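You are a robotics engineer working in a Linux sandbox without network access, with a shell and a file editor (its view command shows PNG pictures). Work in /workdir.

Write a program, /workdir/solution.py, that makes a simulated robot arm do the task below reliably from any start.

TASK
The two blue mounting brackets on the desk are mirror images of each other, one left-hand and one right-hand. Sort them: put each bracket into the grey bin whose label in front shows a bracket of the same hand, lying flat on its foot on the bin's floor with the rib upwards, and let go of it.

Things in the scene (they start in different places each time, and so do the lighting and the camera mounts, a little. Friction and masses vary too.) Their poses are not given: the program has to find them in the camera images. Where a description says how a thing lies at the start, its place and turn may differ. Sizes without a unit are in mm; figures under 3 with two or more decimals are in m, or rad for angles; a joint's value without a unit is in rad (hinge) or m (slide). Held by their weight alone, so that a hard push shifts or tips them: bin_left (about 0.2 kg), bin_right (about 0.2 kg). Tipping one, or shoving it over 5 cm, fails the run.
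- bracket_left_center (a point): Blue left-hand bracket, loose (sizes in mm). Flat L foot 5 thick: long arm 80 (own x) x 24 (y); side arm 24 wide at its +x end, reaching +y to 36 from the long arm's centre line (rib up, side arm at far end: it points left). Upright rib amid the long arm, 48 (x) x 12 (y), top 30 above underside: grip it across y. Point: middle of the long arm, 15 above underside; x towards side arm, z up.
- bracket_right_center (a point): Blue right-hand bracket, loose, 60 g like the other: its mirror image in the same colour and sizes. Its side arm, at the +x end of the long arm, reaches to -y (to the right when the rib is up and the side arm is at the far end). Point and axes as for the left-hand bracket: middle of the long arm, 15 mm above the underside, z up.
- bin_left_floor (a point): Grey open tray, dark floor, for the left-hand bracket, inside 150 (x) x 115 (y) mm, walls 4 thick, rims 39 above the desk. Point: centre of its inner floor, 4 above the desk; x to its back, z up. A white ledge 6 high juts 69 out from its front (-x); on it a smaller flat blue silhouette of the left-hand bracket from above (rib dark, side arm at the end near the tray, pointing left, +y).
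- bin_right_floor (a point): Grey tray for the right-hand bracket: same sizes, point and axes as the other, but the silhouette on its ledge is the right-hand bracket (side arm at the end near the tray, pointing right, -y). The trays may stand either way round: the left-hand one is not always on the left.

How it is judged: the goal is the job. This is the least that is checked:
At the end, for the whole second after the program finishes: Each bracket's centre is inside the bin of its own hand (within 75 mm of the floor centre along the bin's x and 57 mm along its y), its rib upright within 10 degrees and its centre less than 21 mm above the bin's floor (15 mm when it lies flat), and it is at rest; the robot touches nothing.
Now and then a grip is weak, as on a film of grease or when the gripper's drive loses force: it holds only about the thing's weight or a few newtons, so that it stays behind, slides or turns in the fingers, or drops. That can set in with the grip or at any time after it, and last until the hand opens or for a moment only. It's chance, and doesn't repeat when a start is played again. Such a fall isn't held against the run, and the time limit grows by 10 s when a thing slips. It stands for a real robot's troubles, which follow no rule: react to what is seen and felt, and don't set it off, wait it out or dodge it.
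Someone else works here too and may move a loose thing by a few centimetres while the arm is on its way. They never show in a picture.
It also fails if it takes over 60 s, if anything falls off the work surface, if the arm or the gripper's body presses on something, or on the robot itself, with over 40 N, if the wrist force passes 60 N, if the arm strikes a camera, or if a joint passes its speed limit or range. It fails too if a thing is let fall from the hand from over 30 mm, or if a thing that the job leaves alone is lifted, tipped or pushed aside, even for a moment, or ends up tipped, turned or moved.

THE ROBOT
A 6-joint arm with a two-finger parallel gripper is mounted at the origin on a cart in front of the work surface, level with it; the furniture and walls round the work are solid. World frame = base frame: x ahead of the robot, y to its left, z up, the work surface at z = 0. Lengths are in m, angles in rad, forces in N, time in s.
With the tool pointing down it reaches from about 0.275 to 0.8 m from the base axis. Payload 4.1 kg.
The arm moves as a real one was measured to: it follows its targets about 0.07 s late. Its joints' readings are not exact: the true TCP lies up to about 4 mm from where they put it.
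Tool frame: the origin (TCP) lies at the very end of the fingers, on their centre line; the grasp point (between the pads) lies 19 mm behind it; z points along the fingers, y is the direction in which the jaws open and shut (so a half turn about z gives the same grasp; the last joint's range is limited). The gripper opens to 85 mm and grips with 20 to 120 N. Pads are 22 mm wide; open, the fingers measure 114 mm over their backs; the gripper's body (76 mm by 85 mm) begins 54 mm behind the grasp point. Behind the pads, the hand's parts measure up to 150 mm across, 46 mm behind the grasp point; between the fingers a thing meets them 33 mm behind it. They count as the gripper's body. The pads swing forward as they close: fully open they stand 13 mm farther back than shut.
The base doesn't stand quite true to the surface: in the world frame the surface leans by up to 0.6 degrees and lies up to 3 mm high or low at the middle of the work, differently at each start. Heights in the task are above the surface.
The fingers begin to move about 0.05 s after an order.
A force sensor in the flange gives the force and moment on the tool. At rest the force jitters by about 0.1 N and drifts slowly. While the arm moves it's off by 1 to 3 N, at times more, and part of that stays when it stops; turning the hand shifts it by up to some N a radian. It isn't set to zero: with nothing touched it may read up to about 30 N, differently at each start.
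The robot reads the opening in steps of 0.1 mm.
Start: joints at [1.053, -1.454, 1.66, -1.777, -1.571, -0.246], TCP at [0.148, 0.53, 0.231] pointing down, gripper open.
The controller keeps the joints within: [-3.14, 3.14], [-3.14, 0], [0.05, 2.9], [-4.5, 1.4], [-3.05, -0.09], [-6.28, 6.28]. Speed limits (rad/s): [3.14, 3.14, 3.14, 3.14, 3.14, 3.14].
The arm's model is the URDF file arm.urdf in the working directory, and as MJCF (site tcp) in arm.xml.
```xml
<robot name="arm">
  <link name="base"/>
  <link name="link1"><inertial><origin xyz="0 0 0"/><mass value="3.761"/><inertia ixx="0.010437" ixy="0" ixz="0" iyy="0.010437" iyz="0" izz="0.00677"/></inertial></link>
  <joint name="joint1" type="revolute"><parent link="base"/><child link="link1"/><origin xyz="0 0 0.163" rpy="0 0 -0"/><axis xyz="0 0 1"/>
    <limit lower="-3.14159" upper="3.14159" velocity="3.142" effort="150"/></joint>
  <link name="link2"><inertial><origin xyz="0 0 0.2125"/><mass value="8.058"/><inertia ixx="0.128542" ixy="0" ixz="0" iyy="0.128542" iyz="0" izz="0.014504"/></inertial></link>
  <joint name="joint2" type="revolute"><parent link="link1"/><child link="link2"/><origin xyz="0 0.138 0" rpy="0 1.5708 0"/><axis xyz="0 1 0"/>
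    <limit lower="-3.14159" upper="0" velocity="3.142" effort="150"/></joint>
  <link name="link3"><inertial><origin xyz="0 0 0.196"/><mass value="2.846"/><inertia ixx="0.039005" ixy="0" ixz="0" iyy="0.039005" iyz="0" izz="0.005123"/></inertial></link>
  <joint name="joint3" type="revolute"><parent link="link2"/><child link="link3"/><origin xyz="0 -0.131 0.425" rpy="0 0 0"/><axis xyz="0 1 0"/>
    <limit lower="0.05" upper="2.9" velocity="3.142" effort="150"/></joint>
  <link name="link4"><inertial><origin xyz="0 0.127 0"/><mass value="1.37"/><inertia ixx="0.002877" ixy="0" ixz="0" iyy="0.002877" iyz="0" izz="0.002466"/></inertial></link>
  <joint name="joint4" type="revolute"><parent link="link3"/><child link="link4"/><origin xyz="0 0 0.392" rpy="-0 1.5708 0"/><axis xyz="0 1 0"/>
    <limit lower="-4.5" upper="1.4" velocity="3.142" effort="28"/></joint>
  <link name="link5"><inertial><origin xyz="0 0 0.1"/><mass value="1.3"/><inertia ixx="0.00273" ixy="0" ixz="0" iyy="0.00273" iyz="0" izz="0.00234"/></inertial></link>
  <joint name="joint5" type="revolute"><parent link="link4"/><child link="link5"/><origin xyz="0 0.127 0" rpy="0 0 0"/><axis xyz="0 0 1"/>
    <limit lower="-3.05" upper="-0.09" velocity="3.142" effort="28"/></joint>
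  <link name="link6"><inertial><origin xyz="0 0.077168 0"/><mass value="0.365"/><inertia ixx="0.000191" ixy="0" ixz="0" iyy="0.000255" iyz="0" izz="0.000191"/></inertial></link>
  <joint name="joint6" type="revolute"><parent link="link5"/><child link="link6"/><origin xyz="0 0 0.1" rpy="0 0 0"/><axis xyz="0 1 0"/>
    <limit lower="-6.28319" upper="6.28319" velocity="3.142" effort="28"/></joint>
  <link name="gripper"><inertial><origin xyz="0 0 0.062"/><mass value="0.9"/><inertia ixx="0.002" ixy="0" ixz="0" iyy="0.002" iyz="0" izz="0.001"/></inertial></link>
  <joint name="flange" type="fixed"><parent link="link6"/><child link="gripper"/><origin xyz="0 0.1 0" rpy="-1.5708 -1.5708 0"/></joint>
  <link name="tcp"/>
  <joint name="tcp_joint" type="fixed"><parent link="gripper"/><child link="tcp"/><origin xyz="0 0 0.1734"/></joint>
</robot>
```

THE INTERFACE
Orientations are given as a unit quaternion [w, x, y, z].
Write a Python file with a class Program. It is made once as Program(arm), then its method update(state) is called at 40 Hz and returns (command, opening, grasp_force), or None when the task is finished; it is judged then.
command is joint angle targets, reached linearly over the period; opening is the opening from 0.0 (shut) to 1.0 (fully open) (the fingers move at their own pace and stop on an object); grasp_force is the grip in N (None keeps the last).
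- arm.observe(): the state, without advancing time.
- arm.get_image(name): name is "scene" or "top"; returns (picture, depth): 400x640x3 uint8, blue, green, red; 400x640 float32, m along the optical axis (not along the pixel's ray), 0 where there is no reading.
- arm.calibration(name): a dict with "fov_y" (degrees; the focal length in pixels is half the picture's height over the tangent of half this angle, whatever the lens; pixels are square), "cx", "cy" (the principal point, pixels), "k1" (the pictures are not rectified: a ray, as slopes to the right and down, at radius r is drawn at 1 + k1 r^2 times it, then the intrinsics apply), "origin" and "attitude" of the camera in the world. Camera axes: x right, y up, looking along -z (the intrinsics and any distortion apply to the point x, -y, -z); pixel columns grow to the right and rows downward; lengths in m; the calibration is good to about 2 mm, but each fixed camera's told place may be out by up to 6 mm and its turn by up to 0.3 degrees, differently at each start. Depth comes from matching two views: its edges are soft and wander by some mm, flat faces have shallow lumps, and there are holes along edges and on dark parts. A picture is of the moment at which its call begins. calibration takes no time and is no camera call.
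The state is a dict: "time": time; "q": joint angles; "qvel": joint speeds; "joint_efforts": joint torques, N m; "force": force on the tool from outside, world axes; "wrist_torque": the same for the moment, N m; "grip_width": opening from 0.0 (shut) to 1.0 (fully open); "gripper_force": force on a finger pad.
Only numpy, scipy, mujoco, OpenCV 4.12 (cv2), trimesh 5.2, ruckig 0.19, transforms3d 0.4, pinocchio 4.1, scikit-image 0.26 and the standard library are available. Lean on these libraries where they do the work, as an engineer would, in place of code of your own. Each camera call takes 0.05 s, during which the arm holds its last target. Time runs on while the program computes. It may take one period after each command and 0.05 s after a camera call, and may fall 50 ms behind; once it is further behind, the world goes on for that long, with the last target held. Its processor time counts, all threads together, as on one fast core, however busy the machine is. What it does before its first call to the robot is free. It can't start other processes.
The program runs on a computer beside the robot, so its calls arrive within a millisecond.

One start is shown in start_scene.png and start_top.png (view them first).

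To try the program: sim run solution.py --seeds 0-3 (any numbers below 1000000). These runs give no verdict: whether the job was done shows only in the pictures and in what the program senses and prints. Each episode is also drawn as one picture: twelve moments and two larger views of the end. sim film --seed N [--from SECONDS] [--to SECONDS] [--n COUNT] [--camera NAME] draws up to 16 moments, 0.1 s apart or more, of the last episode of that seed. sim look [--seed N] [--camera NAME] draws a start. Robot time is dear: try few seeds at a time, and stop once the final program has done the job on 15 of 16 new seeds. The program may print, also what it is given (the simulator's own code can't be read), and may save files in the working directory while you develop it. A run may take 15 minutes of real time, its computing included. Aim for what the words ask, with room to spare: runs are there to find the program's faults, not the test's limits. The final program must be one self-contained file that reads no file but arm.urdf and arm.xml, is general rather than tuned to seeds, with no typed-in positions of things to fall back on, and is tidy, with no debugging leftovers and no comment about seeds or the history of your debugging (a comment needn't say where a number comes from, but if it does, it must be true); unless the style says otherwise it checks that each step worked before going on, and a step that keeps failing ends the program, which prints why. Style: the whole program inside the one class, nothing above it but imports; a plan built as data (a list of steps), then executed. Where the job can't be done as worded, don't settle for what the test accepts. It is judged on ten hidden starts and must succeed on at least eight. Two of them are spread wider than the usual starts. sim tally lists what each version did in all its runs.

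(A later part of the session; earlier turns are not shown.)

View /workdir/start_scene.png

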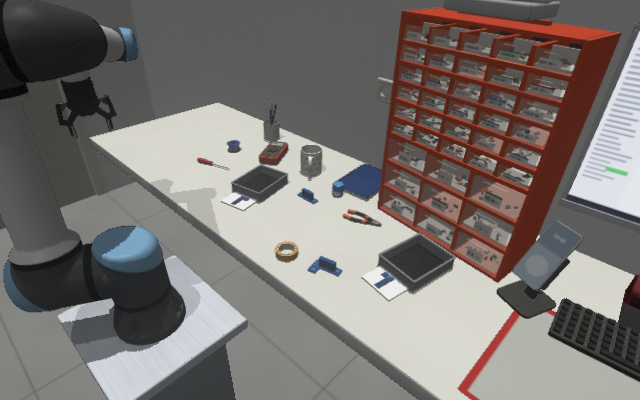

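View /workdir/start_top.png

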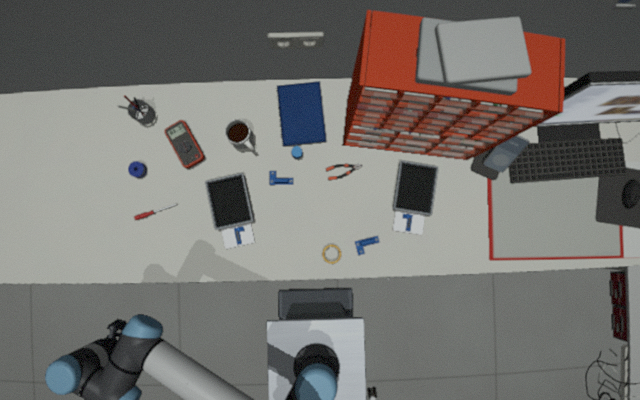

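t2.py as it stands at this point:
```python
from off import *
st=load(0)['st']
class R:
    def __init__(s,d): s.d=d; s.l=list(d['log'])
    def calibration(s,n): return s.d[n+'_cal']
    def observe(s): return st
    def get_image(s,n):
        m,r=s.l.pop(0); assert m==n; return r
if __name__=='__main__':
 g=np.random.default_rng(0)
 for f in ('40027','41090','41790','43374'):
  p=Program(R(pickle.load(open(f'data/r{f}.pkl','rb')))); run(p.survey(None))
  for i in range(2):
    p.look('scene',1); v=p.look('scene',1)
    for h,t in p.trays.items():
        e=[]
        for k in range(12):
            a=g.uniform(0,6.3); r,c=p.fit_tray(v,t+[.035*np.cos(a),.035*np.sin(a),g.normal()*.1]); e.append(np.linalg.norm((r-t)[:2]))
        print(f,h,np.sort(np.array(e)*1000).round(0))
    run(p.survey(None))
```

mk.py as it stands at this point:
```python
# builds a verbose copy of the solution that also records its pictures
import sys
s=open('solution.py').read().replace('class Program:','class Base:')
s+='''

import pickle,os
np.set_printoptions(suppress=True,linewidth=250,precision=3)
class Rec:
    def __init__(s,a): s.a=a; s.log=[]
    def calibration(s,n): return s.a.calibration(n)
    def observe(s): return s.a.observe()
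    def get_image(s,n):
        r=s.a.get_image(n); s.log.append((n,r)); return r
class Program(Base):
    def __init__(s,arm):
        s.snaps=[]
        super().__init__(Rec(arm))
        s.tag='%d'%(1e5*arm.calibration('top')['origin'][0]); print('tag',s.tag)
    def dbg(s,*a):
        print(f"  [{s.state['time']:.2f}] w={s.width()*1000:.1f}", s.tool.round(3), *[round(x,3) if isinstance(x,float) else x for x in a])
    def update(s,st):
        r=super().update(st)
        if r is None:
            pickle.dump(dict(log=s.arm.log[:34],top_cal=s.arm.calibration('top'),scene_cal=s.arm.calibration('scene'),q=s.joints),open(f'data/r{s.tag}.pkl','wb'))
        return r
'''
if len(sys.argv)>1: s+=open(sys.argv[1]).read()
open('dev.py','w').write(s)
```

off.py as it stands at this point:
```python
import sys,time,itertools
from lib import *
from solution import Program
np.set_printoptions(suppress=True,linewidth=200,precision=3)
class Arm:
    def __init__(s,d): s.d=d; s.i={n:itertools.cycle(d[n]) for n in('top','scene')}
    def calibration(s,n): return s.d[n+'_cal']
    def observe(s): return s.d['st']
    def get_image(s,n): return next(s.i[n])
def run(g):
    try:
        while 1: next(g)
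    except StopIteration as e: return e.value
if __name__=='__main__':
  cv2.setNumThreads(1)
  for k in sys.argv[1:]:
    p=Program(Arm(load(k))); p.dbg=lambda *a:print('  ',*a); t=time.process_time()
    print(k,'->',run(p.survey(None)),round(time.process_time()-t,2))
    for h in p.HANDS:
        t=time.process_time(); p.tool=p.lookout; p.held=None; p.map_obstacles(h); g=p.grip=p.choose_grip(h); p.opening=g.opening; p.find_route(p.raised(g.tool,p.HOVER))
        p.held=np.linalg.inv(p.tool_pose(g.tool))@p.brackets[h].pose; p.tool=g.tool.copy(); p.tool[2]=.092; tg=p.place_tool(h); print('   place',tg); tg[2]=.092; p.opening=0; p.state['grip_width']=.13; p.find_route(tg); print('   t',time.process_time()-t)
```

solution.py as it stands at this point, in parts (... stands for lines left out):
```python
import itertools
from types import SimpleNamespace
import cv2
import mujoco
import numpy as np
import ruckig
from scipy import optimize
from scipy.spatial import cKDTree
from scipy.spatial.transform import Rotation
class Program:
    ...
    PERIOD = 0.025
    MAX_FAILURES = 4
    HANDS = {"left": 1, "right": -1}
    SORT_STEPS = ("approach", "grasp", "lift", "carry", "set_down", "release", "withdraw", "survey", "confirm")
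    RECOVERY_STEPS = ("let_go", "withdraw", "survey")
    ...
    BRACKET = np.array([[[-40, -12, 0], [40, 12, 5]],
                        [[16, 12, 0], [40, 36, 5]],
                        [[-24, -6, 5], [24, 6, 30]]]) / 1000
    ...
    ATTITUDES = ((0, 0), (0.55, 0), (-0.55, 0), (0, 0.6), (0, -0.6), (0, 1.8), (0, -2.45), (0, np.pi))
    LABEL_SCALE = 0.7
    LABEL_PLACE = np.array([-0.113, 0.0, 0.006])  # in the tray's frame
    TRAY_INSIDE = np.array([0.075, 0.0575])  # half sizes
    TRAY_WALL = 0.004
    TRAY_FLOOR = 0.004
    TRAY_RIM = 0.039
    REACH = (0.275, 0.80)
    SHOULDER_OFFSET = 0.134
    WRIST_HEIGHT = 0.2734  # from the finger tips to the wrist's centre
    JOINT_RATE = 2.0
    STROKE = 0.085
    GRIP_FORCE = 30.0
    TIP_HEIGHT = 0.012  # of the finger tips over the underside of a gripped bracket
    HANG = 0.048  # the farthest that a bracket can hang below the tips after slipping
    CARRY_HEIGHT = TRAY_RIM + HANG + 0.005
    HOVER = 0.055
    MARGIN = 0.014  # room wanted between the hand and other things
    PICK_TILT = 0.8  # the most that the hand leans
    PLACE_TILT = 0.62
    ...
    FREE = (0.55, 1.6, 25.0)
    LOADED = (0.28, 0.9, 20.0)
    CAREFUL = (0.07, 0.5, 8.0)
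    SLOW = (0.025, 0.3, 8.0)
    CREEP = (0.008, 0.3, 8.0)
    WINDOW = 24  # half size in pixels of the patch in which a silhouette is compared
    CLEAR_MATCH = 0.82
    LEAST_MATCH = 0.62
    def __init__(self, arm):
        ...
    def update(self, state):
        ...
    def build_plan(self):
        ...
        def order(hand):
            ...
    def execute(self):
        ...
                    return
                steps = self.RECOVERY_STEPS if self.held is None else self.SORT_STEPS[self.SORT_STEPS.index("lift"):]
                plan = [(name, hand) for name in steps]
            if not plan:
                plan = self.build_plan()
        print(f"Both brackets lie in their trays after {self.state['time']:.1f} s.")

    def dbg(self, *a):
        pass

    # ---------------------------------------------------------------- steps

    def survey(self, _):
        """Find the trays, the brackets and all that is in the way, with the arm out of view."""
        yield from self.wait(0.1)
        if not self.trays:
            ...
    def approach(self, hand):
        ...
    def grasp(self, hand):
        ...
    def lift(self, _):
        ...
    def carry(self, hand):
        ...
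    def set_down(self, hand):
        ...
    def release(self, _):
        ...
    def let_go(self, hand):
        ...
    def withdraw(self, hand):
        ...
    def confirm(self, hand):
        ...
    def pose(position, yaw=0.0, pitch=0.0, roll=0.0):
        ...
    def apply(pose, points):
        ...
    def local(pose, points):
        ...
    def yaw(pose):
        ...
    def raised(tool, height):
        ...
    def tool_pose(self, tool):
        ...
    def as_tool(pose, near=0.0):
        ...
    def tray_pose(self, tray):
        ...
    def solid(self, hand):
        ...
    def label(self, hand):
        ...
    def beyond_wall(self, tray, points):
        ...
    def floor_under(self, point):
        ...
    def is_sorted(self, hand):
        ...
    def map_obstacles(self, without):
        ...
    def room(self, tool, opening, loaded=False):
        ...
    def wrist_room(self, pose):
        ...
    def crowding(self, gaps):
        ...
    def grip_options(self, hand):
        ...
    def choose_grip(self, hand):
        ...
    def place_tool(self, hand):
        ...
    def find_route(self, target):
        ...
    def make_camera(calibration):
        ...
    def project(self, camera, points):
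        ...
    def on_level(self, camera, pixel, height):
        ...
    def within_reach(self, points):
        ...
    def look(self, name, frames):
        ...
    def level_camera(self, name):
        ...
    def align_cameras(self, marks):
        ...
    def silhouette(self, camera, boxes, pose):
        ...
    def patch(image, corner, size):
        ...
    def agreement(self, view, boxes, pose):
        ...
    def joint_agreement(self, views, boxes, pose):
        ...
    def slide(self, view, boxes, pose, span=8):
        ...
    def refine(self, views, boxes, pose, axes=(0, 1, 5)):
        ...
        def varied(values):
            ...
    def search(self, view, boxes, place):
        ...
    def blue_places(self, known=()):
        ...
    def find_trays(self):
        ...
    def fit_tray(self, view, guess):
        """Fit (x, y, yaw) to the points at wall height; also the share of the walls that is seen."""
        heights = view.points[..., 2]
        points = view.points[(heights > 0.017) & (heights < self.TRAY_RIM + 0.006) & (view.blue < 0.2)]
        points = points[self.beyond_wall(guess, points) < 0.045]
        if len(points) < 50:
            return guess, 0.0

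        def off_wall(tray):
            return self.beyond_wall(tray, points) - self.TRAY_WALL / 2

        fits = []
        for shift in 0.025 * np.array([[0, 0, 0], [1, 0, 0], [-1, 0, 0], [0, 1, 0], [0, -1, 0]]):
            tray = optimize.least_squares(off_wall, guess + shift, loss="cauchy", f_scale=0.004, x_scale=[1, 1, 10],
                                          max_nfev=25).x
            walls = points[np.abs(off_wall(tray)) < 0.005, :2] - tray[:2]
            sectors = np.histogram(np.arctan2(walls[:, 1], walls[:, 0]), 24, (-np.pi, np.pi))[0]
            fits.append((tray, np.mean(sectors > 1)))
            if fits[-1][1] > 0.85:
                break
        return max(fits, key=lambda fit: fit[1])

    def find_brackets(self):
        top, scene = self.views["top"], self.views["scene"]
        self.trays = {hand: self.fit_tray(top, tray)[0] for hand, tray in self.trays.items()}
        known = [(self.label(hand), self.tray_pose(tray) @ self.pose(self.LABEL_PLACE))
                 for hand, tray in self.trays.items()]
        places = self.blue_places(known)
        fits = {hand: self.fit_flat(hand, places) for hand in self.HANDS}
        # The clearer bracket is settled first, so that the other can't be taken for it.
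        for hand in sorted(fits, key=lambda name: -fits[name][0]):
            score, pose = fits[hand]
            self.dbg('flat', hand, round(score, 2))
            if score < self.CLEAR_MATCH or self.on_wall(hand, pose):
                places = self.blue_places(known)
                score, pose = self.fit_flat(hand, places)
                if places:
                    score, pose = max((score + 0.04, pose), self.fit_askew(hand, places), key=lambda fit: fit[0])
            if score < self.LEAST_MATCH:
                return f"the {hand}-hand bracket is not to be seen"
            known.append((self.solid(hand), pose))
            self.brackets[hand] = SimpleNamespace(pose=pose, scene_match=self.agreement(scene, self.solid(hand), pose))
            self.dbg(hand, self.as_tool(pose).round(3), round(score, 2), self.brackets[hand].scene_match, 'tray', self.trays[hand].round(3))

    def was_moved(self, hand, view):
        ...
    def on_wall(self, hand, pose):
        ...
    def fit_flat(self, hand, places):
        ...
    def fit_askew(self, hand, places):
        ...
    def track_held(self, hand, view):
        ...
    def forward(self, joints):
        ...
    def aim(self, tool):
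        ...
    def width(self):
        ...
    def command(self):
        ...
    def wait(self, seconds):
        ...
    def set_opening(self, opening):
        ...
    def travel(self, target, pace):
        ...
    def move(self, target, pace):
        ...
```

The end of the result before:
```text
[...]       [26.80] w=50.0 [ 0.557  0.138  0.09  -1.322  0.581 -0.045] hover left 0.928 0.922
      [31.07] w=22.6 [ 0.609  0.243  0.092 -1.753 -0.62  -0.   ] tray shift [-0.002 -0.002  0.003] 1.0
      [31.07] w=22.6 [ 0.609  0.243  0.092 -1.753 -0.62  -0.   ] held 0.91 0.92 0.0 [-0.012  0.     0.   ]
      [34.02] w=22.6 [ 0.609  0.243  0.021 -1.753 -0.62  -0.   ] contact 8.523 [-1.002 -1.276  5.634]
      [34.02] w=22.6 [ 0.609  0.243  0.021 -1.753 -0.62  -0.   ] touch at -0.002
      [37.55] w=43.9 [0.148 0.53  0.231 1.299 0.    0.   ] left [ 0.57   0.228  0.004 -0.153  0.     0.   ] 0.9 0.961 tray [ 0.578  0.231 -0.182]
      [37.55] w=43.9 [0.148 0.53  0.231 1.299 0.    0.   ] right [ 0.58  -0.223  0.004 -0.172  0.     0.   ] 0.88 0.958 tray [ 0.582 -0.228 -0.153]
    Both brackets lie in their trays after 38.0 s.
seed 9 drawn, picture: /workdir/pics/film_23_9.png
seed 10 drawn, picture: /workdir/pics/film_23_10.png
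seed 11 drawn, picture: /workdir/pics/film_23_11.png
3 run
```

```bash
cd /workdir; python - <<'E'
s=open('solution.py').read()
i=s.index("        fits = []\n        for shift in 0.025"); j=s.index("    def find_brackets")
s=s[:i]+'''        starts = guess + 0.025 * np.array([[0, 0, 0], [1, 0, 0], [-1, 0, 0], [0, 1, 0], [0, -1, 0]])
        tray = min((optimize.least_squares(off_wall, start, loss="cauchy", f_scale=0.004, x_scale=[1, 1, 10],
                                           ftol=1e-3, max_nfev=25) for start in starts), key=lambda fit: fit.cost).x
        walls = points[np.abs(off_wall(tray)) < 0.005, :2] - tray[:2]
        sectors = np.histogram(np.arctan2(walls[:, 1], walls[:, 0]), 24, (-np.pi, np.pi))[0]
        return tray, np.mean(sectors > 1)

'''+s[j:]
open('src.py','w').write(s)
E
cat > strip.py <<'E'
s=open('src.py').read().replace('''    def dbg(self, *a):
        pass

''','')
s=''.join(l for l in s.splitlines(True) if 'self.dbg(' not in l and not l.strip().startswith('peak = '))
open('solution.py','w').write(s)
E
sed -i "s/open('solution.py')/open('src.py')/" mk.py; sed -i 's/from solution import/from src import/' off.py; python strip.py; python t2.py;  OMP_NUM_THREADS=1 python off.py 0 1 2 3 4 5 6 7 | grep -e '->' -e tray; cat solution.py | sed -n 1,330p; awk 'length>120' solution.py
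```

```text
40027 left [1. 1. 1. 1. 1. 1. 2. 2. 2. 2. 2. 2.]
40027 right [4. 4. 4. 4. 4. 4. 4. 4. 4. 4. 4. 4.]
40027 left [2. 2. 2. 2. 2. 2. 2. 2. 2. 2. 2. 2.]
40027 right [3. 3. 3. 3. 3. 4. 4. 4. 4. 4. 4. 4.]
41090 left [3. 3. 3. 3. 3. 3. 3. 3. 3. 3. 3. 3.]
41090 right [5. 5. 5. 6. 6. 6. 6. 6. 6. 6. 6. 6.]
41090 left [4. 4. 4. 4. 4. 4. 4. 4. 4. 4. 4. 4.]
41090 right [4. 4. 4. 4. 4. 4. 4. 4. 4. 4. 4. 4.]
41790 left [5. 5. 5. 5. 5. 5. 5. 5. 5. 5. 5. 5.]
41790 right [2. 2. 2. 2. 2. 2. 2. 2. 2. 2. 2. 2.]
41790 left [5. 5. 5. 5. 5. 5. 5. 5. 5. 5. 5. 5.]
41790 right [2. 2. 2. 2. 2. 2. 2. 2. 2. 2. 2. 2.]
43374 left [3. 3. 3. 3. 3. 3. 3. 3. 3. 3. 3. 3.]
43374 right [1. 1. 1. 1. 1. 1. 1. 1. 2. 2. 2. 2.]
43374 left [3. 3. 3. 3. 3. 3. 3. 3. 3. 3. 3. 3.]
43374 right [1. 1. 1. 1. 1. 1. 1. 1. 1. 1. 1. 1.]
   right [ 0.559 -0.088  0.    -3.123  0.     0.   ] 0.91 0.8921971246600151 tray [ 0.569 -0.323 -0.183]
   left [ 0.582  0.081  0.    -0.333  0.     0.   ] 0.9 0.9068601876497269 tray [ 0.525  0.372 -0.183]
0 -> None 0.99
   left [ 0.482 -0.011  0.    -0.31   0.     0.   ] 0.93 0.8908823952078819 tray [ 0.504 -0.203  0.034]
   right [ 0.663  0.184 -0.    -1.475  0.     0.   ] 0.92 0.8893689885735512 tray [ 0.462  0.312 -0.142]
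1 -> None 0.98
   left [0.483 0.036 0.    2.702 0.    0.   ] 0.95 0.9443290308117867 tray [ 0.493  0.304 -0.188]
   right [0.482 0.125 0.    2.626 0.    0.   ] 0.95 0.9484056085348129 tray [ 0.523 -0.168  0.074]
2 -> None 0.93
   left [ 0.598 -0.033  0.    -1.152  0.     0.   ] 0.94 0.9276044890284538 tray [ 0.544 -0.232  0.178]
   right [ 0.423 -0.119  0.    -2.719  0.     0.   ] 0.92 0.9080899879336357 tray [ 0.461  0.263 -0.052]
3 -> None 0.98
   left [ 0.563 -0.113  0.    -0.675  0.     0.   ] 0.92 0.8865752965211868 tray [ 0.566 -0.338 -0.078]
   right [ 0.554  0.061  0.    -0.55   0.     0.   ] 0.9 0.8663100153207779 tray [ 0.539  0.321 -0.205]
4 -> None 0.94
   right [ 0.527 -0.026  0.    -2.417  0.     0.   ] 0.92 0.8786240592598915 tray [ 0.506 -0.201 -0.087]
   left [ 0.565  0.195  0.    -2.972  0.     0.   ] 0.91 0.8997415974736214 tray [ 0.458  0.375 -0.062]
5 -> None 0.95
   left [ 0.598  0.042  0.    -0.446  0.     0.   ] 0.92 0.9025703147053719 tray [ 0.508  0.223 -0.166]
   right [ 0.515 -0.164  0.     3.016  0.     0.   ] 0.92 0.9035383239388466 tray [ 0.486 -0.342 -0.131]
6 -> None 1.01
   left [ 0.427 -0.209  0.    -1.597  0.     0.   ] 0.92 0.8769951984286308 tray [ 0.561 -0.375 -0.106]
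   right [ 0.613 -0.024  0.     2.871  0.     0.   ] 0.92 0.8807860165834427 tray [0.526 0.415 0.133]
7 -> None 1.01
import itertools
from types import SimpleNamespace

import cv2
import mujoco
import numpy as np
import ruckig
from scipy import optimize
from scipy.spatial import cKDTree
from scipy.spatial.transform import Rotation


class Program:
    """Sorts the left- and right-hand brackets into the trays labelled with their hand.

    The plan is a list of (step, hand). Each step is a generator that yields one command per
    period and returns None, or the reason why it failed.

    Poses are 4x4 matrices in the desk frame: the world frame, levelled so that the desk is z = 0.
    A bracket's origin is on its underside, amid the long arm. A "tool" is (x, y, z, yaw, pitch,
    roll) of the finger tips, with z pointing back up the fingers and the jaws moving along y.
    Units are m, rad, N and s.
    """

    PERIOD = 0.025
    MAX_FAILURES = 4
    HANDS = {"left": 1, "right": -1}
    SORT_STEPS = ("approach", "grasp", "lift", "carry", "set_down", "release", "withdraw", "survey", "confirm")
    RECOVERY_STEPS = ("let_go", "withdraw", "survey")

    # The left-hand bracket as boxes (low corner, high corner): long arm, side arm, rib.
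    BRACKET = np.array([[[-40, -12, 0], [40, 12, 5]],
                        [[16, 12, 0], [40, 36, 5]],
                        [[-24, -6, 5], [24, 6, 30]]]) / 1000
    # (pitch, roll) of the left-hand bracket when propped on something, or tipped over.
    ATTITUDES = ((0, 0), (0.55, 0), (-0.55, 0), (0, 0.6), (0, -0.6), (0, 1.8), (0, -2.45), (0, np.pi))
    LABEL_SCALE = 0.7
    LABEL_PLACE = np.array([-0.113, 0.0, 0.006])  # in the tray's frame
    TRAY_INSIDE = np.array([0.075, 0.0575])  # half sizes
    TRAY_WALL = 0.004
    TRAY_FLOOR = 0.004
    TRAY_RIM = 0.039

    REACH = (0.275, 0.80)
    SHOULDER_OFFSET = 0.134
    WRIST_HEIGHT = 0.2734  # from the finger tips to the wrist's centre
    JOINT_RATE = 2.0
    STROKE = 0.085
    GRIP_FORCE = 30.0
    TIP_HEIGHT = 0.012  # of the finger tips over the underside of a gripped bracket
    HANG = 0.048  # the farthest that a bracket can hang below the tips after slipping
    CARRY_HEIGHT = TRAY_RIM + HANG + 0.005
    HOVER = 0.055
    MARGIN = 0.014  # room wanted between the hand and other things
    PICK_TILT = 0.8  # the most that the hand leans
    PLACE_TILT = 0.62

    # (speed, acceleration, force at which the move is broken off)
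    FREE = (0.55, 1.6, 25.0)
    LOADED = (0.28, 0.9, 20.0)
    CAREFUL = (0.07, 0.5, 8.0)
    SLOW = (0.025, 0.3, 8.0)
    CREEP = (0.008, 0.3, 8.0)

    WINDOW = 24  # half size in pixels of the patch in which a silhouette is compared
    CLEAR_MATCH = 0.82
    LEAST_MATCH = 0.62

    def __init__(self, arm):
        self.arm = arm
        self.model = mujoco.MjModel.from_xml_path("arm.xml")
        self.data = mujoco.MjData(self.model)
        self.cameras = {name: self.make_camera(arm.calibration(name)) for name in ("top", "scene")}
        self.state = arm.observe()
        self.joints = np.array(self.state["q"])
        position, rotation = self.forward(self.joints)
        self.lookout = np.array([*position, self.yaw(rotation), 0.0, 0.0])
        self.tool = self.lookout.copy()
        self.opening = self.STROKE
        self.desk = np.eye(4)
        self.views, self.trays, self.brackets = {}, {}, {}
        self.obstacles = None
        self.grip = None
        self.held = None  # the bracket's pose in the tool's frame, while one is held
        self.routine = self.execute()

    def update(self, state):
        self.state = state
        return next(self.routine, None)

    # ---------------------------------------------------------------- plan

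    def build_plan(self):
        """The steps still needed: upright brackets first, then the nearer one."""
        def order(hand):
            pose = self.brackets[hand].pose
            return pose[2, 2] < 0.99, np.linalg.norm(pose[:2, 3] - self.lookout[:2])

        hands = sorted((hand for hand in self.HANDS if not self.is_sorted(hand)), key=order)
        return [(step, hand) for hand in hands for step in self.SORT_STEPS]

    def execute(self):
        plan = [("survey", None)]
        failures = {}
        while plan:
            step, hand = plan.pop(0)
            problem = yield from getattr(self, step)(hand)
            if problem:
                print(f"{self.state['time']:.1f} s: {step} failed: {problem}")
                failures[step, hand] = failures.get((step, hand), 0) + 1
                if failures[step, hand] >= self.MAX_FAILURES:
                    yield from self.let_go(hand)
                    print(f"Giving up, as {step} keeps failing: {problem}")
                    return
                steps = self.RECOVERY_STEPS if self.held is None else self.SORT_STEPS[self.SORT_STEPS.index("lift"):]
                plan = [(name, hand) for name in steps]
            if not plan:
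                plan = self.build_plan()
        print(f"Both brackets lie in their trays after {self.state['time']:.1f} s.")

    # ---------------------------------------------------------------- steps

    def survey(self, _):
        """Find the trays, the brackets and all that is in the way, with the arm out of view."""
        yield from self.wait(0.1)
        if not self.trays:
            for name in self.cameras:
                self.level_camera(name)
        self.views = {name: self.look(name, 3) for name in self.cameras}
        problem = None if self.trays else self.find_trays()
        problem = problem or self.find_brackets()
        yield self.command()
        return problem

    def approach(self, hand):
        """Hover over the bracket and see that nothing was moved meanwhile."""
        self.map_obstacles(without=hand)
        self.grip = self.choose_grip(hand)
        if self.grip is None:
            return f"the {hand}-hand bracket lies upside down, which leaves no grip to right it by"
        self.opening = self.grip.opening
        hovers = [self.raised(self.grip.tool, self.HOVER + extra) for extra in (0.0, 0.03, 0.06, 0.1)]
        hovers = [tool for tool in hovers if self.room(tool, self.opening).min() > self.MARGIN / 2]
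        if not hovers:
            return f"there is no room for the hand over the {hand}-hand bracket"
        problem = yield from self.travel(hovers[0], self.FREE)
        if problem:
            return problem
        yield from self.wait(0.1)
        view = self.look("scene", 1)
        for other, bracket in self.brackets.items():
            if np.linalg.norm(bracket.pose[:2, 3] - self.tool[:2]) < 0.12 and self.was_moved(other, view):
                return f"the {other}-hand bracket was moved"
        yield self.command()

    def grasp(self, hand):
        tight = self.grip.room < 0.005
        for height, pace in ((0.028, self.SLOW if tight else self.CAREFUL), (0.0, self.SLOW)):
            problem = yield from self.move(self.raised(self.grip.tool, height), pace)
            if problem:
                return problem
        yield from self.set_opening(0.0)
        if abs(self.width() - self.grip.width) > 0.004:
            return f"the fingers closed to {self.width() * 1000:.0f} mm instead of {self.grip.width * 1000:.0f} mm"
        self.held = np.linalg.inv(self.tool_pose(self.tool)) @ self.brackets[hand].pose

    def lift(self, _):
        return (yield from self.move(self.raised(self.tool, max(self.CARRY_HEIGHT - self.tool[2], 0)), self.LOADED))

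    def carry(self, hand):
        """Bring the bracket over its tray, following up if either has shifted."""
        for _ in range(self.MAX_FAILURES):
            target = self.place_tool(hand)
            target[2] = self.CARRY_HEIGHT
            problem = yield from self.travel(target, self.LOADED)
            if problem:
                return problem
            yield from self.wait(0.1)
            view = self.look("scene", 1)
            tray, cover = self.fit_tray(view, self.trays[hand])
            tray_moved = cover > 0.7 and np.linalg.norm(tray[:2] - self.trays[hand][:2]) > 0.012
            if tray_moved:
                self.trays[hand] = tray
            turned = self.track_held(hand, view)
            yield self.command()
            if not (tray_moved or turned):
                return None
        return "the tray or the held bracket keeps shifting"

    def set_down(self, hand):
        """Lower the bracket, ever slower, until the tray's floor is felt."""
        touch = self.tool.copy()
        touch[2] += self.TRAY_FLOOR - self.apply(self.tool_pose(self.tool) @ self.held, self.solid(hand))[..., 2].min()
        for height, pace in ((0.025, self.CAREFUL), (0.004, self.SLOW), (-0.025, self.CREEP)):
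            stopped = yield from self.move(self.raised(touch, height), pace)
            if self.held is None:
                return stopped
        if not stopped:
            return "the tray's floor was not felt"
        if self.tool[2] - touch[2] > 0.028:
            return "the bracket met something well above the tray's floor"

    def release(self, _):
        self.held = None
        yield from self.set_opening(min(self.grip.width + 0.02, self.grip.opening))
        if self.width() < self.grip.width + 0.005:
            return "the fingers did not open"

    def let_go(self, hand):
        """Open the hand after a failure; a bracket that is still held is set down first."""
        if self.held is not None:
            yield from self.move(np.array([*self.tool[:2], 0.008, *self.tool[3:]]), self.SLOW)
        if self.opening == 0.0:
            yield from self.release(hand)

    def withdraw(self, hand):
        if np.allclose(self.tool, self.lookout):
            return None
        problem = yield from self.move(self.raised(self.tool, max(0.085 - self.tool[2], 0.02)), self.LOADED)
        return problem or (yield from self.travel(self.lookout, self.FREE))

    def confirm(self, hand):
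        yield self.command()
        if not self.is_sorted(hand):
            return f"the {hand}-hand bracket is not lying flat in its tray"

    # ---------------------------------------------------------------- geometry

    @staticmethod
    def pose(position, yaw=0.0, pitch=0.0, roll=0.0):
        matrix = np.eye(4)
        matrix[:3, :3] = Rotation.from_euler("ZYX", [yaw, pitch, roll]).as_matrix()
        matrix[:3, 3] = position
        return matrix

    @staticmethod
    def apply(pose, points):
        return points @ pose[:3, :3].T + pose[:3, 3]

    @staticmethod
    def local(pose, points):
        return (points - pose[:3, 3]) @ pose[:3, :3]

    @staticmethod
    def yaw(pose):
        return np.arctan2(pose[1, 0], pose[0, 0])

    @staticmethod
    def raised(tool, height):
        return tool + [0, 0, height, 0, 0, 0]

    def tool_pose(self, tool):
        return self.pose(tool[:3], *tool[3:])

    @staticmethod
    def as_tool(pose, near=0.0):
        """A pose as a tool, with the yaw within half a turn of a given one."""
        yaw, pitch, roll = Rotation.from_matrix(pose[:3, :3]).as_euler("ZYX")
        return np.array([*pose[:3, 3], near + (yaw - near + np.pi) % (2 * np.pi) - np.pi, pitch, roll])

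    def tray_pose(self, tray):
        return self.pose([tray[0], tray[1], 0.0], tray[2])

    def solid(self, hand):
        """The corners of the bracket's boxes."""
        corners = np.array([list(itertools.product(*box.T)) for box in self.BRACKET])
        return corners * [1, self.HANDS[hand], 1]

    def label(self, hand):
        return self.solid(hand)[:2] * [self.LABEL_SCALE, self.LABEL_SCALE, 0]

    def beyond_wall(self, tray, points):
        """How far points lie outside the inner faces of a tray's walls."""
        return np.max(np.abs(self.local(self.tray_pose(tray), points)[..., :2]) - self.TRAY_INSIDE, axis=-1)

    def floor_under(self, point):
        return self.TRAY_FLOOR * any(self.beyond_wall(tray, point) < 0 for tray in self.trays.values())

    def is_sorted(self, hand):
        pose = self.brackets[hand].pose
        return (pose[2, 2] > np.cos(0.1) and pose[2, 3] < self.TRAY_FLOOR + 0.004
                and self.beyond_wall(self.trays[hand], self.apply(pose, self.solid(hand))).max() < self.TRAY_WALL)

    # ---------------------------------------------------------------- room for the hand

    def map_obstacles(self, without):
        """Collect what stands on the desk, other than the bracket to be picked."""
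        points = self.views["top"].points[self.views["top"].points[..., 2] > 0.010]
        points = points[(points[:, 0] > 0.28) & (np.hypot(points[:, 0], points[:, 1]) < 0.95)]
        inside = self.local(self.brackets[without].pose, points) * [1, self.HANDS[without], 1]
        own = [np.all((inside > low - 0.009) & (inside < high + [0.009, 0.009, 0.014]), axis=1)
               for low, high in self.BRACKET]
        # Depth rounds thin things off, so the rims are added at their known height.
        outline = (self.TRAY_INSIDE + self.TRAY_WALL / 2) * [[1, 1], [1, -1], [-1, -1], [-1, 1]]
        rim = np.linspace(outline, np.roll(outline, 1, axis=0), 30).reshape(-1, 2)
        rim = np.column_stack([rim, np.full(len(rim), self.TRAY_RIM)])
        points = np.vstack([points[~np.any(own, axis=0)]]
                           + [self.apply(self.tray_pose(tray), rim) for tray in self.trays.values()])
        self.obstacles = SimpleNamespace(points=points, plan=cKDTree(points[:, :2]), space=cKDTree(points))

    def room(self, tool, opening, loaded=False):
        """The gap between each part of the hand and the nearest obstacle; negative if they overlap."""
        jaw = opening / 2
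        # Each part is a box that reaches up the hand: half size in x and y, height of its bottom.
        parts = [[0.011, jaw + 0.015, 0.0], [0.014, jaw + 0.024, 0.030], [0.020, jaw + 0.033, 0.042],
                 [0.020, max(jaw + 0.033, 0.062), 0.062], [0.020, 0.075, 0.082], [0.038, 0.043, 0.073],
                 [0.058, 0.058, 0.200]]
        if loaded:
            parts.append([0.045, 0.040, self.MARGIN - self.HANG])
        parts = np.array(parts) * [1, 1, -1]
        pose = self.tool_pose(tool)
        nearby = self.obstacles.plan.query_ball_point(tool[:2], 0.11 + 0.3 * np.abs(tool[4:]).max())
        gaps = np.full(len(parts), np.inf)
        if len(nearby) > 1:
            points = self.local(pose, self.obstacles.points[nearby])
            beyond = np.column_stack([np.abs(points[:, :2]), -points[:, 2]]) - parts[:, None]
            gaps = np.linalg.norm(np.maximum(beyond, 0), axis=2) + np.minimum(beyond.max(axis=2), 0)
            gaps = np.partition(gaps, 1, axis=1)[:, 1]  # a single stray point doesn't count
        return np.append(gaps, self.wrist_room(pose))

    def wrist_room(self, pose):
        """The gap round the wrist's housings, taken as balls, and to the limits of the arm's reach."""
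        wrist = self.apply(pose, np.array([0, 0, self.WRIST_HEIGHT]))
        radius = np.hypot(*wrist[:2])
        heading = np.arctan2(wrist[1], wrist[0]) - np.arcsin(min(self.SHOULDER_OFFSET / radius, 1))
        leftwards = np.array([-np.sin(heading), np.cos(heading), 0])
        outwards = np.cross(leftwards, pose[:3, 2])
        balls = wrist - 0.1 * outwards / np.linalg.norm(outwards) - np.outer([0.0, 0.07, 0.14], leftwards)
        gap = self.obstacles.space.query(balls, 2, distance_upper_bound=0.1)[0][:, 1].min() - 0.06
        return min(gap, radius - self.REACH[0] + self.MARGIN, self.REACH[1] + self.MARGIN - radius)
            poses = [self.pose(place, yaw, pitch, roll * self.HANDS[hand]) @ middle for yaw in np.arange(16) * np.pi / 8]
```

```bash
cd /workdir; python - <<'E'
s=open('src.py').read()
def rep(a,b):
    global s
    assert s.count(a)==1,a
    s=s.replace(a,b)
rep('''        tight = self.grip.room < 0.005
        for height, pace in ((0.028, self.SLOW if tight else self.CAREFUL), (0.0, self.SLOW)):
''','''        """Come down round the bracket, creeping if there is little room, and close on it."""
        stages = [(0.0, self.CREEP)] if self.grip.room < 0.003 else [(0.028, self.CAREFUL), (0.0, self.SLOW)]
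        for height, pace in stages:
''')
rep("CREEP = (0.008,","CREEP = (0.01,")
rep("@ middle for yaw in np.arange(16) * np.pi / 8]","@ middle\n                     for yaw in np.arange(16) * np.pi / 8]")
rep("def withdraw(self, hand)","def withdraw(self, _)")
open('src.py','w').write(s)
E
python strip.py; sim run solution.py --seeds 100-103; sim run solution.py --seeds 104-107
```

```text
seed 100: ran (28.01 s, 0.88 s of it while the program computed)
  peaks (forces smoothed over 0.04 s; joint_speed as a share of its limit): {'wrist_N': 8.54, 'joint_speed': 0.62}
  printed:
    Both brackets lie in their trays after 26.7 s.
seed 101: ran (27.86 s, 0.91 s of it while the program computed)
  peaks (forces smoothed over 0.04 s; joint_speed as a share of its limit): {'wrist_N': 9.41, 'joint_speed': 0.41}
  printed:
    Both brackets lie in their trays after 26.6 s.
seed 102: ran (32.33 s, 1.01 s of it while the program computed)
  peaks (forces smoothed over 0.04 s; joint_speed as a share of its limit): {'wrist_N': 9.66, 'joint_speed': 0.63}; upsets: ['bracket_left was moved 26 mm at 2.0 s']
  printed:
    2.6 s: approach failed: the left-hand bracket was moved
    Both brackets lie in their trays after 31.0 s.
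seed 103: ran (34.53 s, 1.06 s of it while the program computed)
  peaks (forces smoothed over 0.04 s; joint_speed as a share of its limit): {'wrist_N': 8.79, 'joint_speed': 0.63}; upsets: ['bracket_left was moved 18 mm at 14.9 s']
  printed:
    15.8 s: approach failed: the left-hand bracket was moved
    Both brackets lie in their trays after 33.2 s.
seed 100 drawn, picture: /workdir/pics/film_27_100.png
seed 101 drawn, picture: /workdir/pics/film_27_101.png
seed 102 drawn, picture: /workdir/pics/film_27_102.png
seed 103 drawn, picture: /workdir/pics/film_27_103.png
4 run
seed 104: ran (29.02 s, 0.82 s of it while the program computed)
  peaks (forces smoothed over 0.04 s; joint_speed as a share of its limit): {'wrist_N': 8.64, 'joint_speed': 0.39}
  printed:
    Both brackets lie in their trays after 27.7 s.
seed 105: ran (33.39 s, 1.09 s of it while the program computed)
  peaks (forces smoothed over 0.04 s; joint_speed as a share of its limit): {'wrist_N': 9.17, 'joint_speed': 0.57}; upsets: ['bracket_left was moved 29 mm at 2.2 s']
  printed:
    2.8 s: approach failed: the left-hand bracket was moved
    Both brackets lie in their trays after 32.1 s.
seed 106: ran (31.29 s, 0.82 s of it while the program computed)
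  peaks (forces smoothed over 0.04 s; joint_speed as a share of its limit): {'wrist_N': 10.28, 'joint_speed': 0.54}
  printed:
    Both brackets lie in their trays after 30.0 s.
seed 107: ran (31.31 s, 0.86 s of it while the program computed)
  peaks (forces smoothed over 0.04 s; joint_speed as a share of its limit): {'wrist_N': 10.76, 'joint_speed': 0.39}
  printed:
    Both brackets lie in their trays after 30.0 s.
seed 104 drawn, picture: /workdir/pics/film_31_104.png
seed 105 drawn, picture: /workdir/pics/film_31_105.png
seed 106 drawn, picture: /workdir/pics/film_31_106.png
seed 107 drawn, picture: /workdir/pics/film_31_107.png
4 run
```

```bash
cd /workdir; sim run solution.py --seeds 108-111; sim run solution.py --seeds 112-115
python - <<'E'
import cv2,glob,numpy as np
t=[]
for s in range(100,116):
    im=cv2.imread(glob.glob(f'pics/film_*_{s}.png')[0]); c=cv2.resize(im[820:1000,130:450],None,fx=1.5,fy=1.5,interpolation=cv2.INTER_CUBIC); cv2.putText(c,str(s),(5,20),0,.7,(0,0,255),2); t.append(c)
cv2.imwrite('pics/ends.png',np.vstack([np.hstack(t[i:i+4]) for i in range(0,16,4)]))
E
```

View /workdir/pics/ends.png

```text
seed 108: ran (29.66 s, 0.91 s of it while the program computed)
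  peaks (forces smoothed over 0.04 s; joint_speed as a share of its limit): {'wrist_N': 6.97, 'joint_speed': 0.47}; upsets: ['bracket_left was moved 27 mm at 2.7 s']
  printed:
    Both brackets lie in their trays after 28.4 s.
seed 109: ran (29.8 s, 1.93 s of it while the program computed)
  peaks (forces smoothed over 0.04 s; joint_speed as a share of its limit): {'wrist_N': 8.45, 'joint_speed': 0.62}
  printed:
    Both brackets lie in their trays after 28.5 s.
seed 110: ran (27.27 s, 0.89 s of it while the program computed)
  peaks (forces smoothed over 0.04 s; joint_speed as a share of its limit): {'wrist_N': 7.98, 'joint_speed': 0.47}
  printed:
    Both brackets lie in their trays after 26.0 s.
seed 111: ran (28.25 s, 0.9 s of it while the program computed)
  peaks (forces smoothed over 0.04 s; joint_speed as a share of its limit): {'wrist_N': 8.25, 'joint_speed': 0.59}
  printed:
    Both brackets lie in their trays after 26.9 s.
seed 108 drawn, picture: /workdir/pics/film_35_108.png
seed 109 drawn, picture: /workdir/pics/film_35_109.png
seed 110 drawn, picture: /workdir/pics/film_35_110.png
seed 111 drawn, picture: /workdir/pics/film_35_111.png
4 run
seed 112: ran (30.34 s, 0.79 s of it while the program computed)
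  peaks (forces smoothed over 0.04 s; joint_speed as a share of its limit): {'wrist_N': 9.03, 'joint_speed': 0.62}
  printed:
    Both brackets lie in their trays after 29.0 s.
seed 113: ran (28.31 s, 0.81 s of it while the program computed)
  peaks (forces smoothed over 0.04 s; joint_speed as a share of its limit): {'wrist_N': 9.75, 'joint_speed': 0.63}
  printed:
    Both brackets lie in their trays after 27.0 s.
seed 114: ran (29.57 s, 0.89 s of it while the program computed)
  peaks (forces smoothed over 0.04 s; joint_speed as a share of its limit): {'wrist_N': 7.54, 'joint_speed': 0.43}
  printed:
    Both brackets lie in their trays after 28.3 s.
seed 115: ran (29.02 s, 0.88 s of it while the program computed)
  peaks (forces smoothed over 0.04 s; joint_speed as a share of its limit): {'wrist_N': 9.31, 'joint_speed': 0.5}
  printed:
    Both brackets lie in their trays after 27.7 s.
seed 112 drawn, picture: /workdir/pics/film_39_112.png
seed 113 drawn, picture: /workdir/pics/film_39_113.png
seed 114 drawn, picture: /workdir/pics/film_39_114.png
seed 115 drawn, picture: /workdir/pics/film_39_115.png
4 run
```

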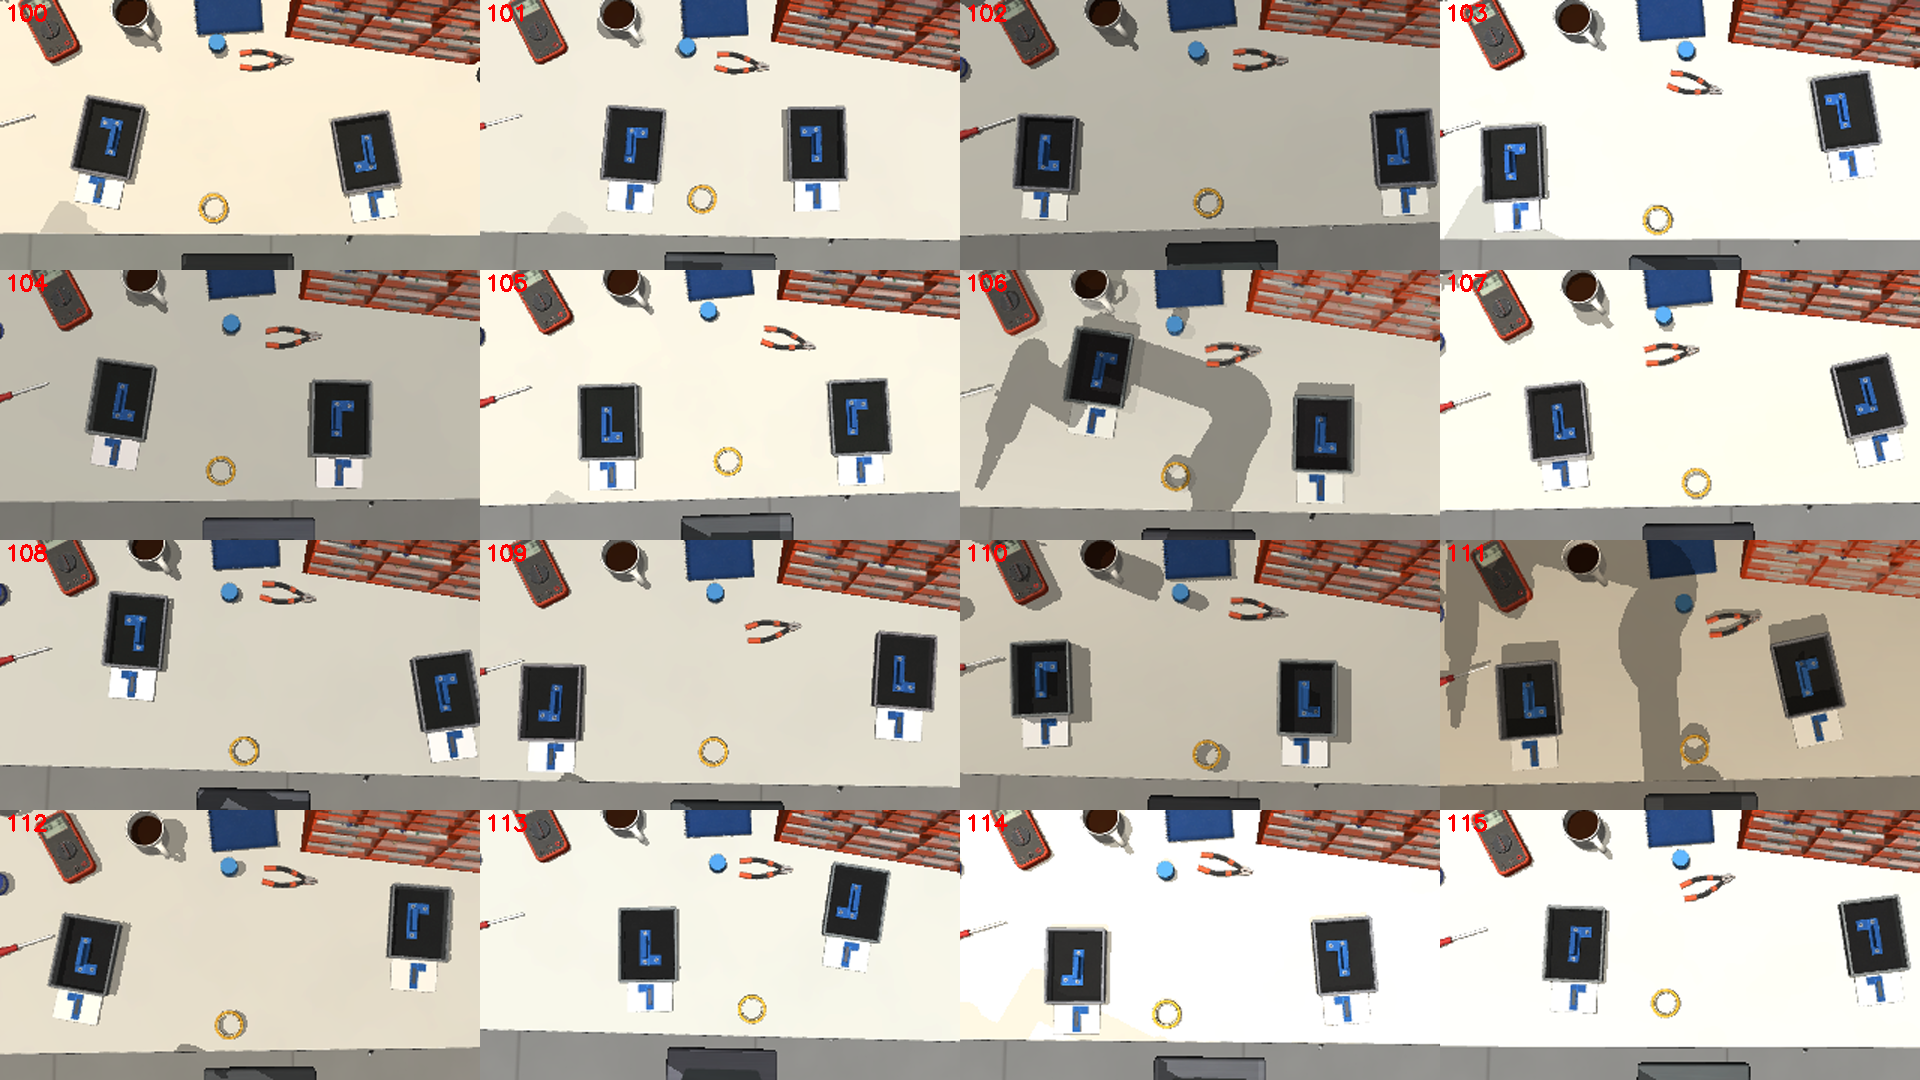

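```bash
cd /workdir; sim tally; grep -n -i -e dbg -e peak -e seed -e pickle solution.py; python -c "
import ast;print([type(n).__name__ for n in ast.parse(open('solution.py').read()).body])"; rm -rf data __pycache__ cap.py v.py lib.py drop.py off.py t2.py mk.py dev.py src.py strip.py droptest.txt log.txt; ls
```

```text
version 1, cap.py: 8 runs, on seeds 0-7; peak wrist force 0 N, highest fall 0 mm, largest shift of a thing to be left alone 0 mm
version 2, solution.py: 4 runs, on seeds 0-3; peak wrist force 62 N, highest fall 8 mm, largest shift of a thing to be left alone 0 mm
version 3, dev.py: 4 runs, on seeds 3-6; peak wrist force 9 N, highest fall 0 mm, largest shift of a thing to be left alone 0 mm
version 4, dev.py: 4 runs, on seeds 8-11; peak wrist force 9 N, highest fall 38 mm, largest shift of a thing to be left alone 0 mm
version 5, dev.py: 3 runs, on seeds 9-11; peak wrist force 12 N, highest fall 38 mm, largest shift of a thing to be left alone 0 mm
version 6, solution.py as it stands: 16 runs, on seeds 100-115; peak wrist force 11 N, highest fall 0 mm, largest shift of a thing to be left alone 0 mm
['Import', 'ImportFrom', 'Import', 'Import', 'Import', 'Import', 'ImportFrom', 'ImportFrom', 'ImportFrom', 'ClassDef']
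arm.urdf
arm.xml
pics
solution.py
start_scene.png
start_top.png
```

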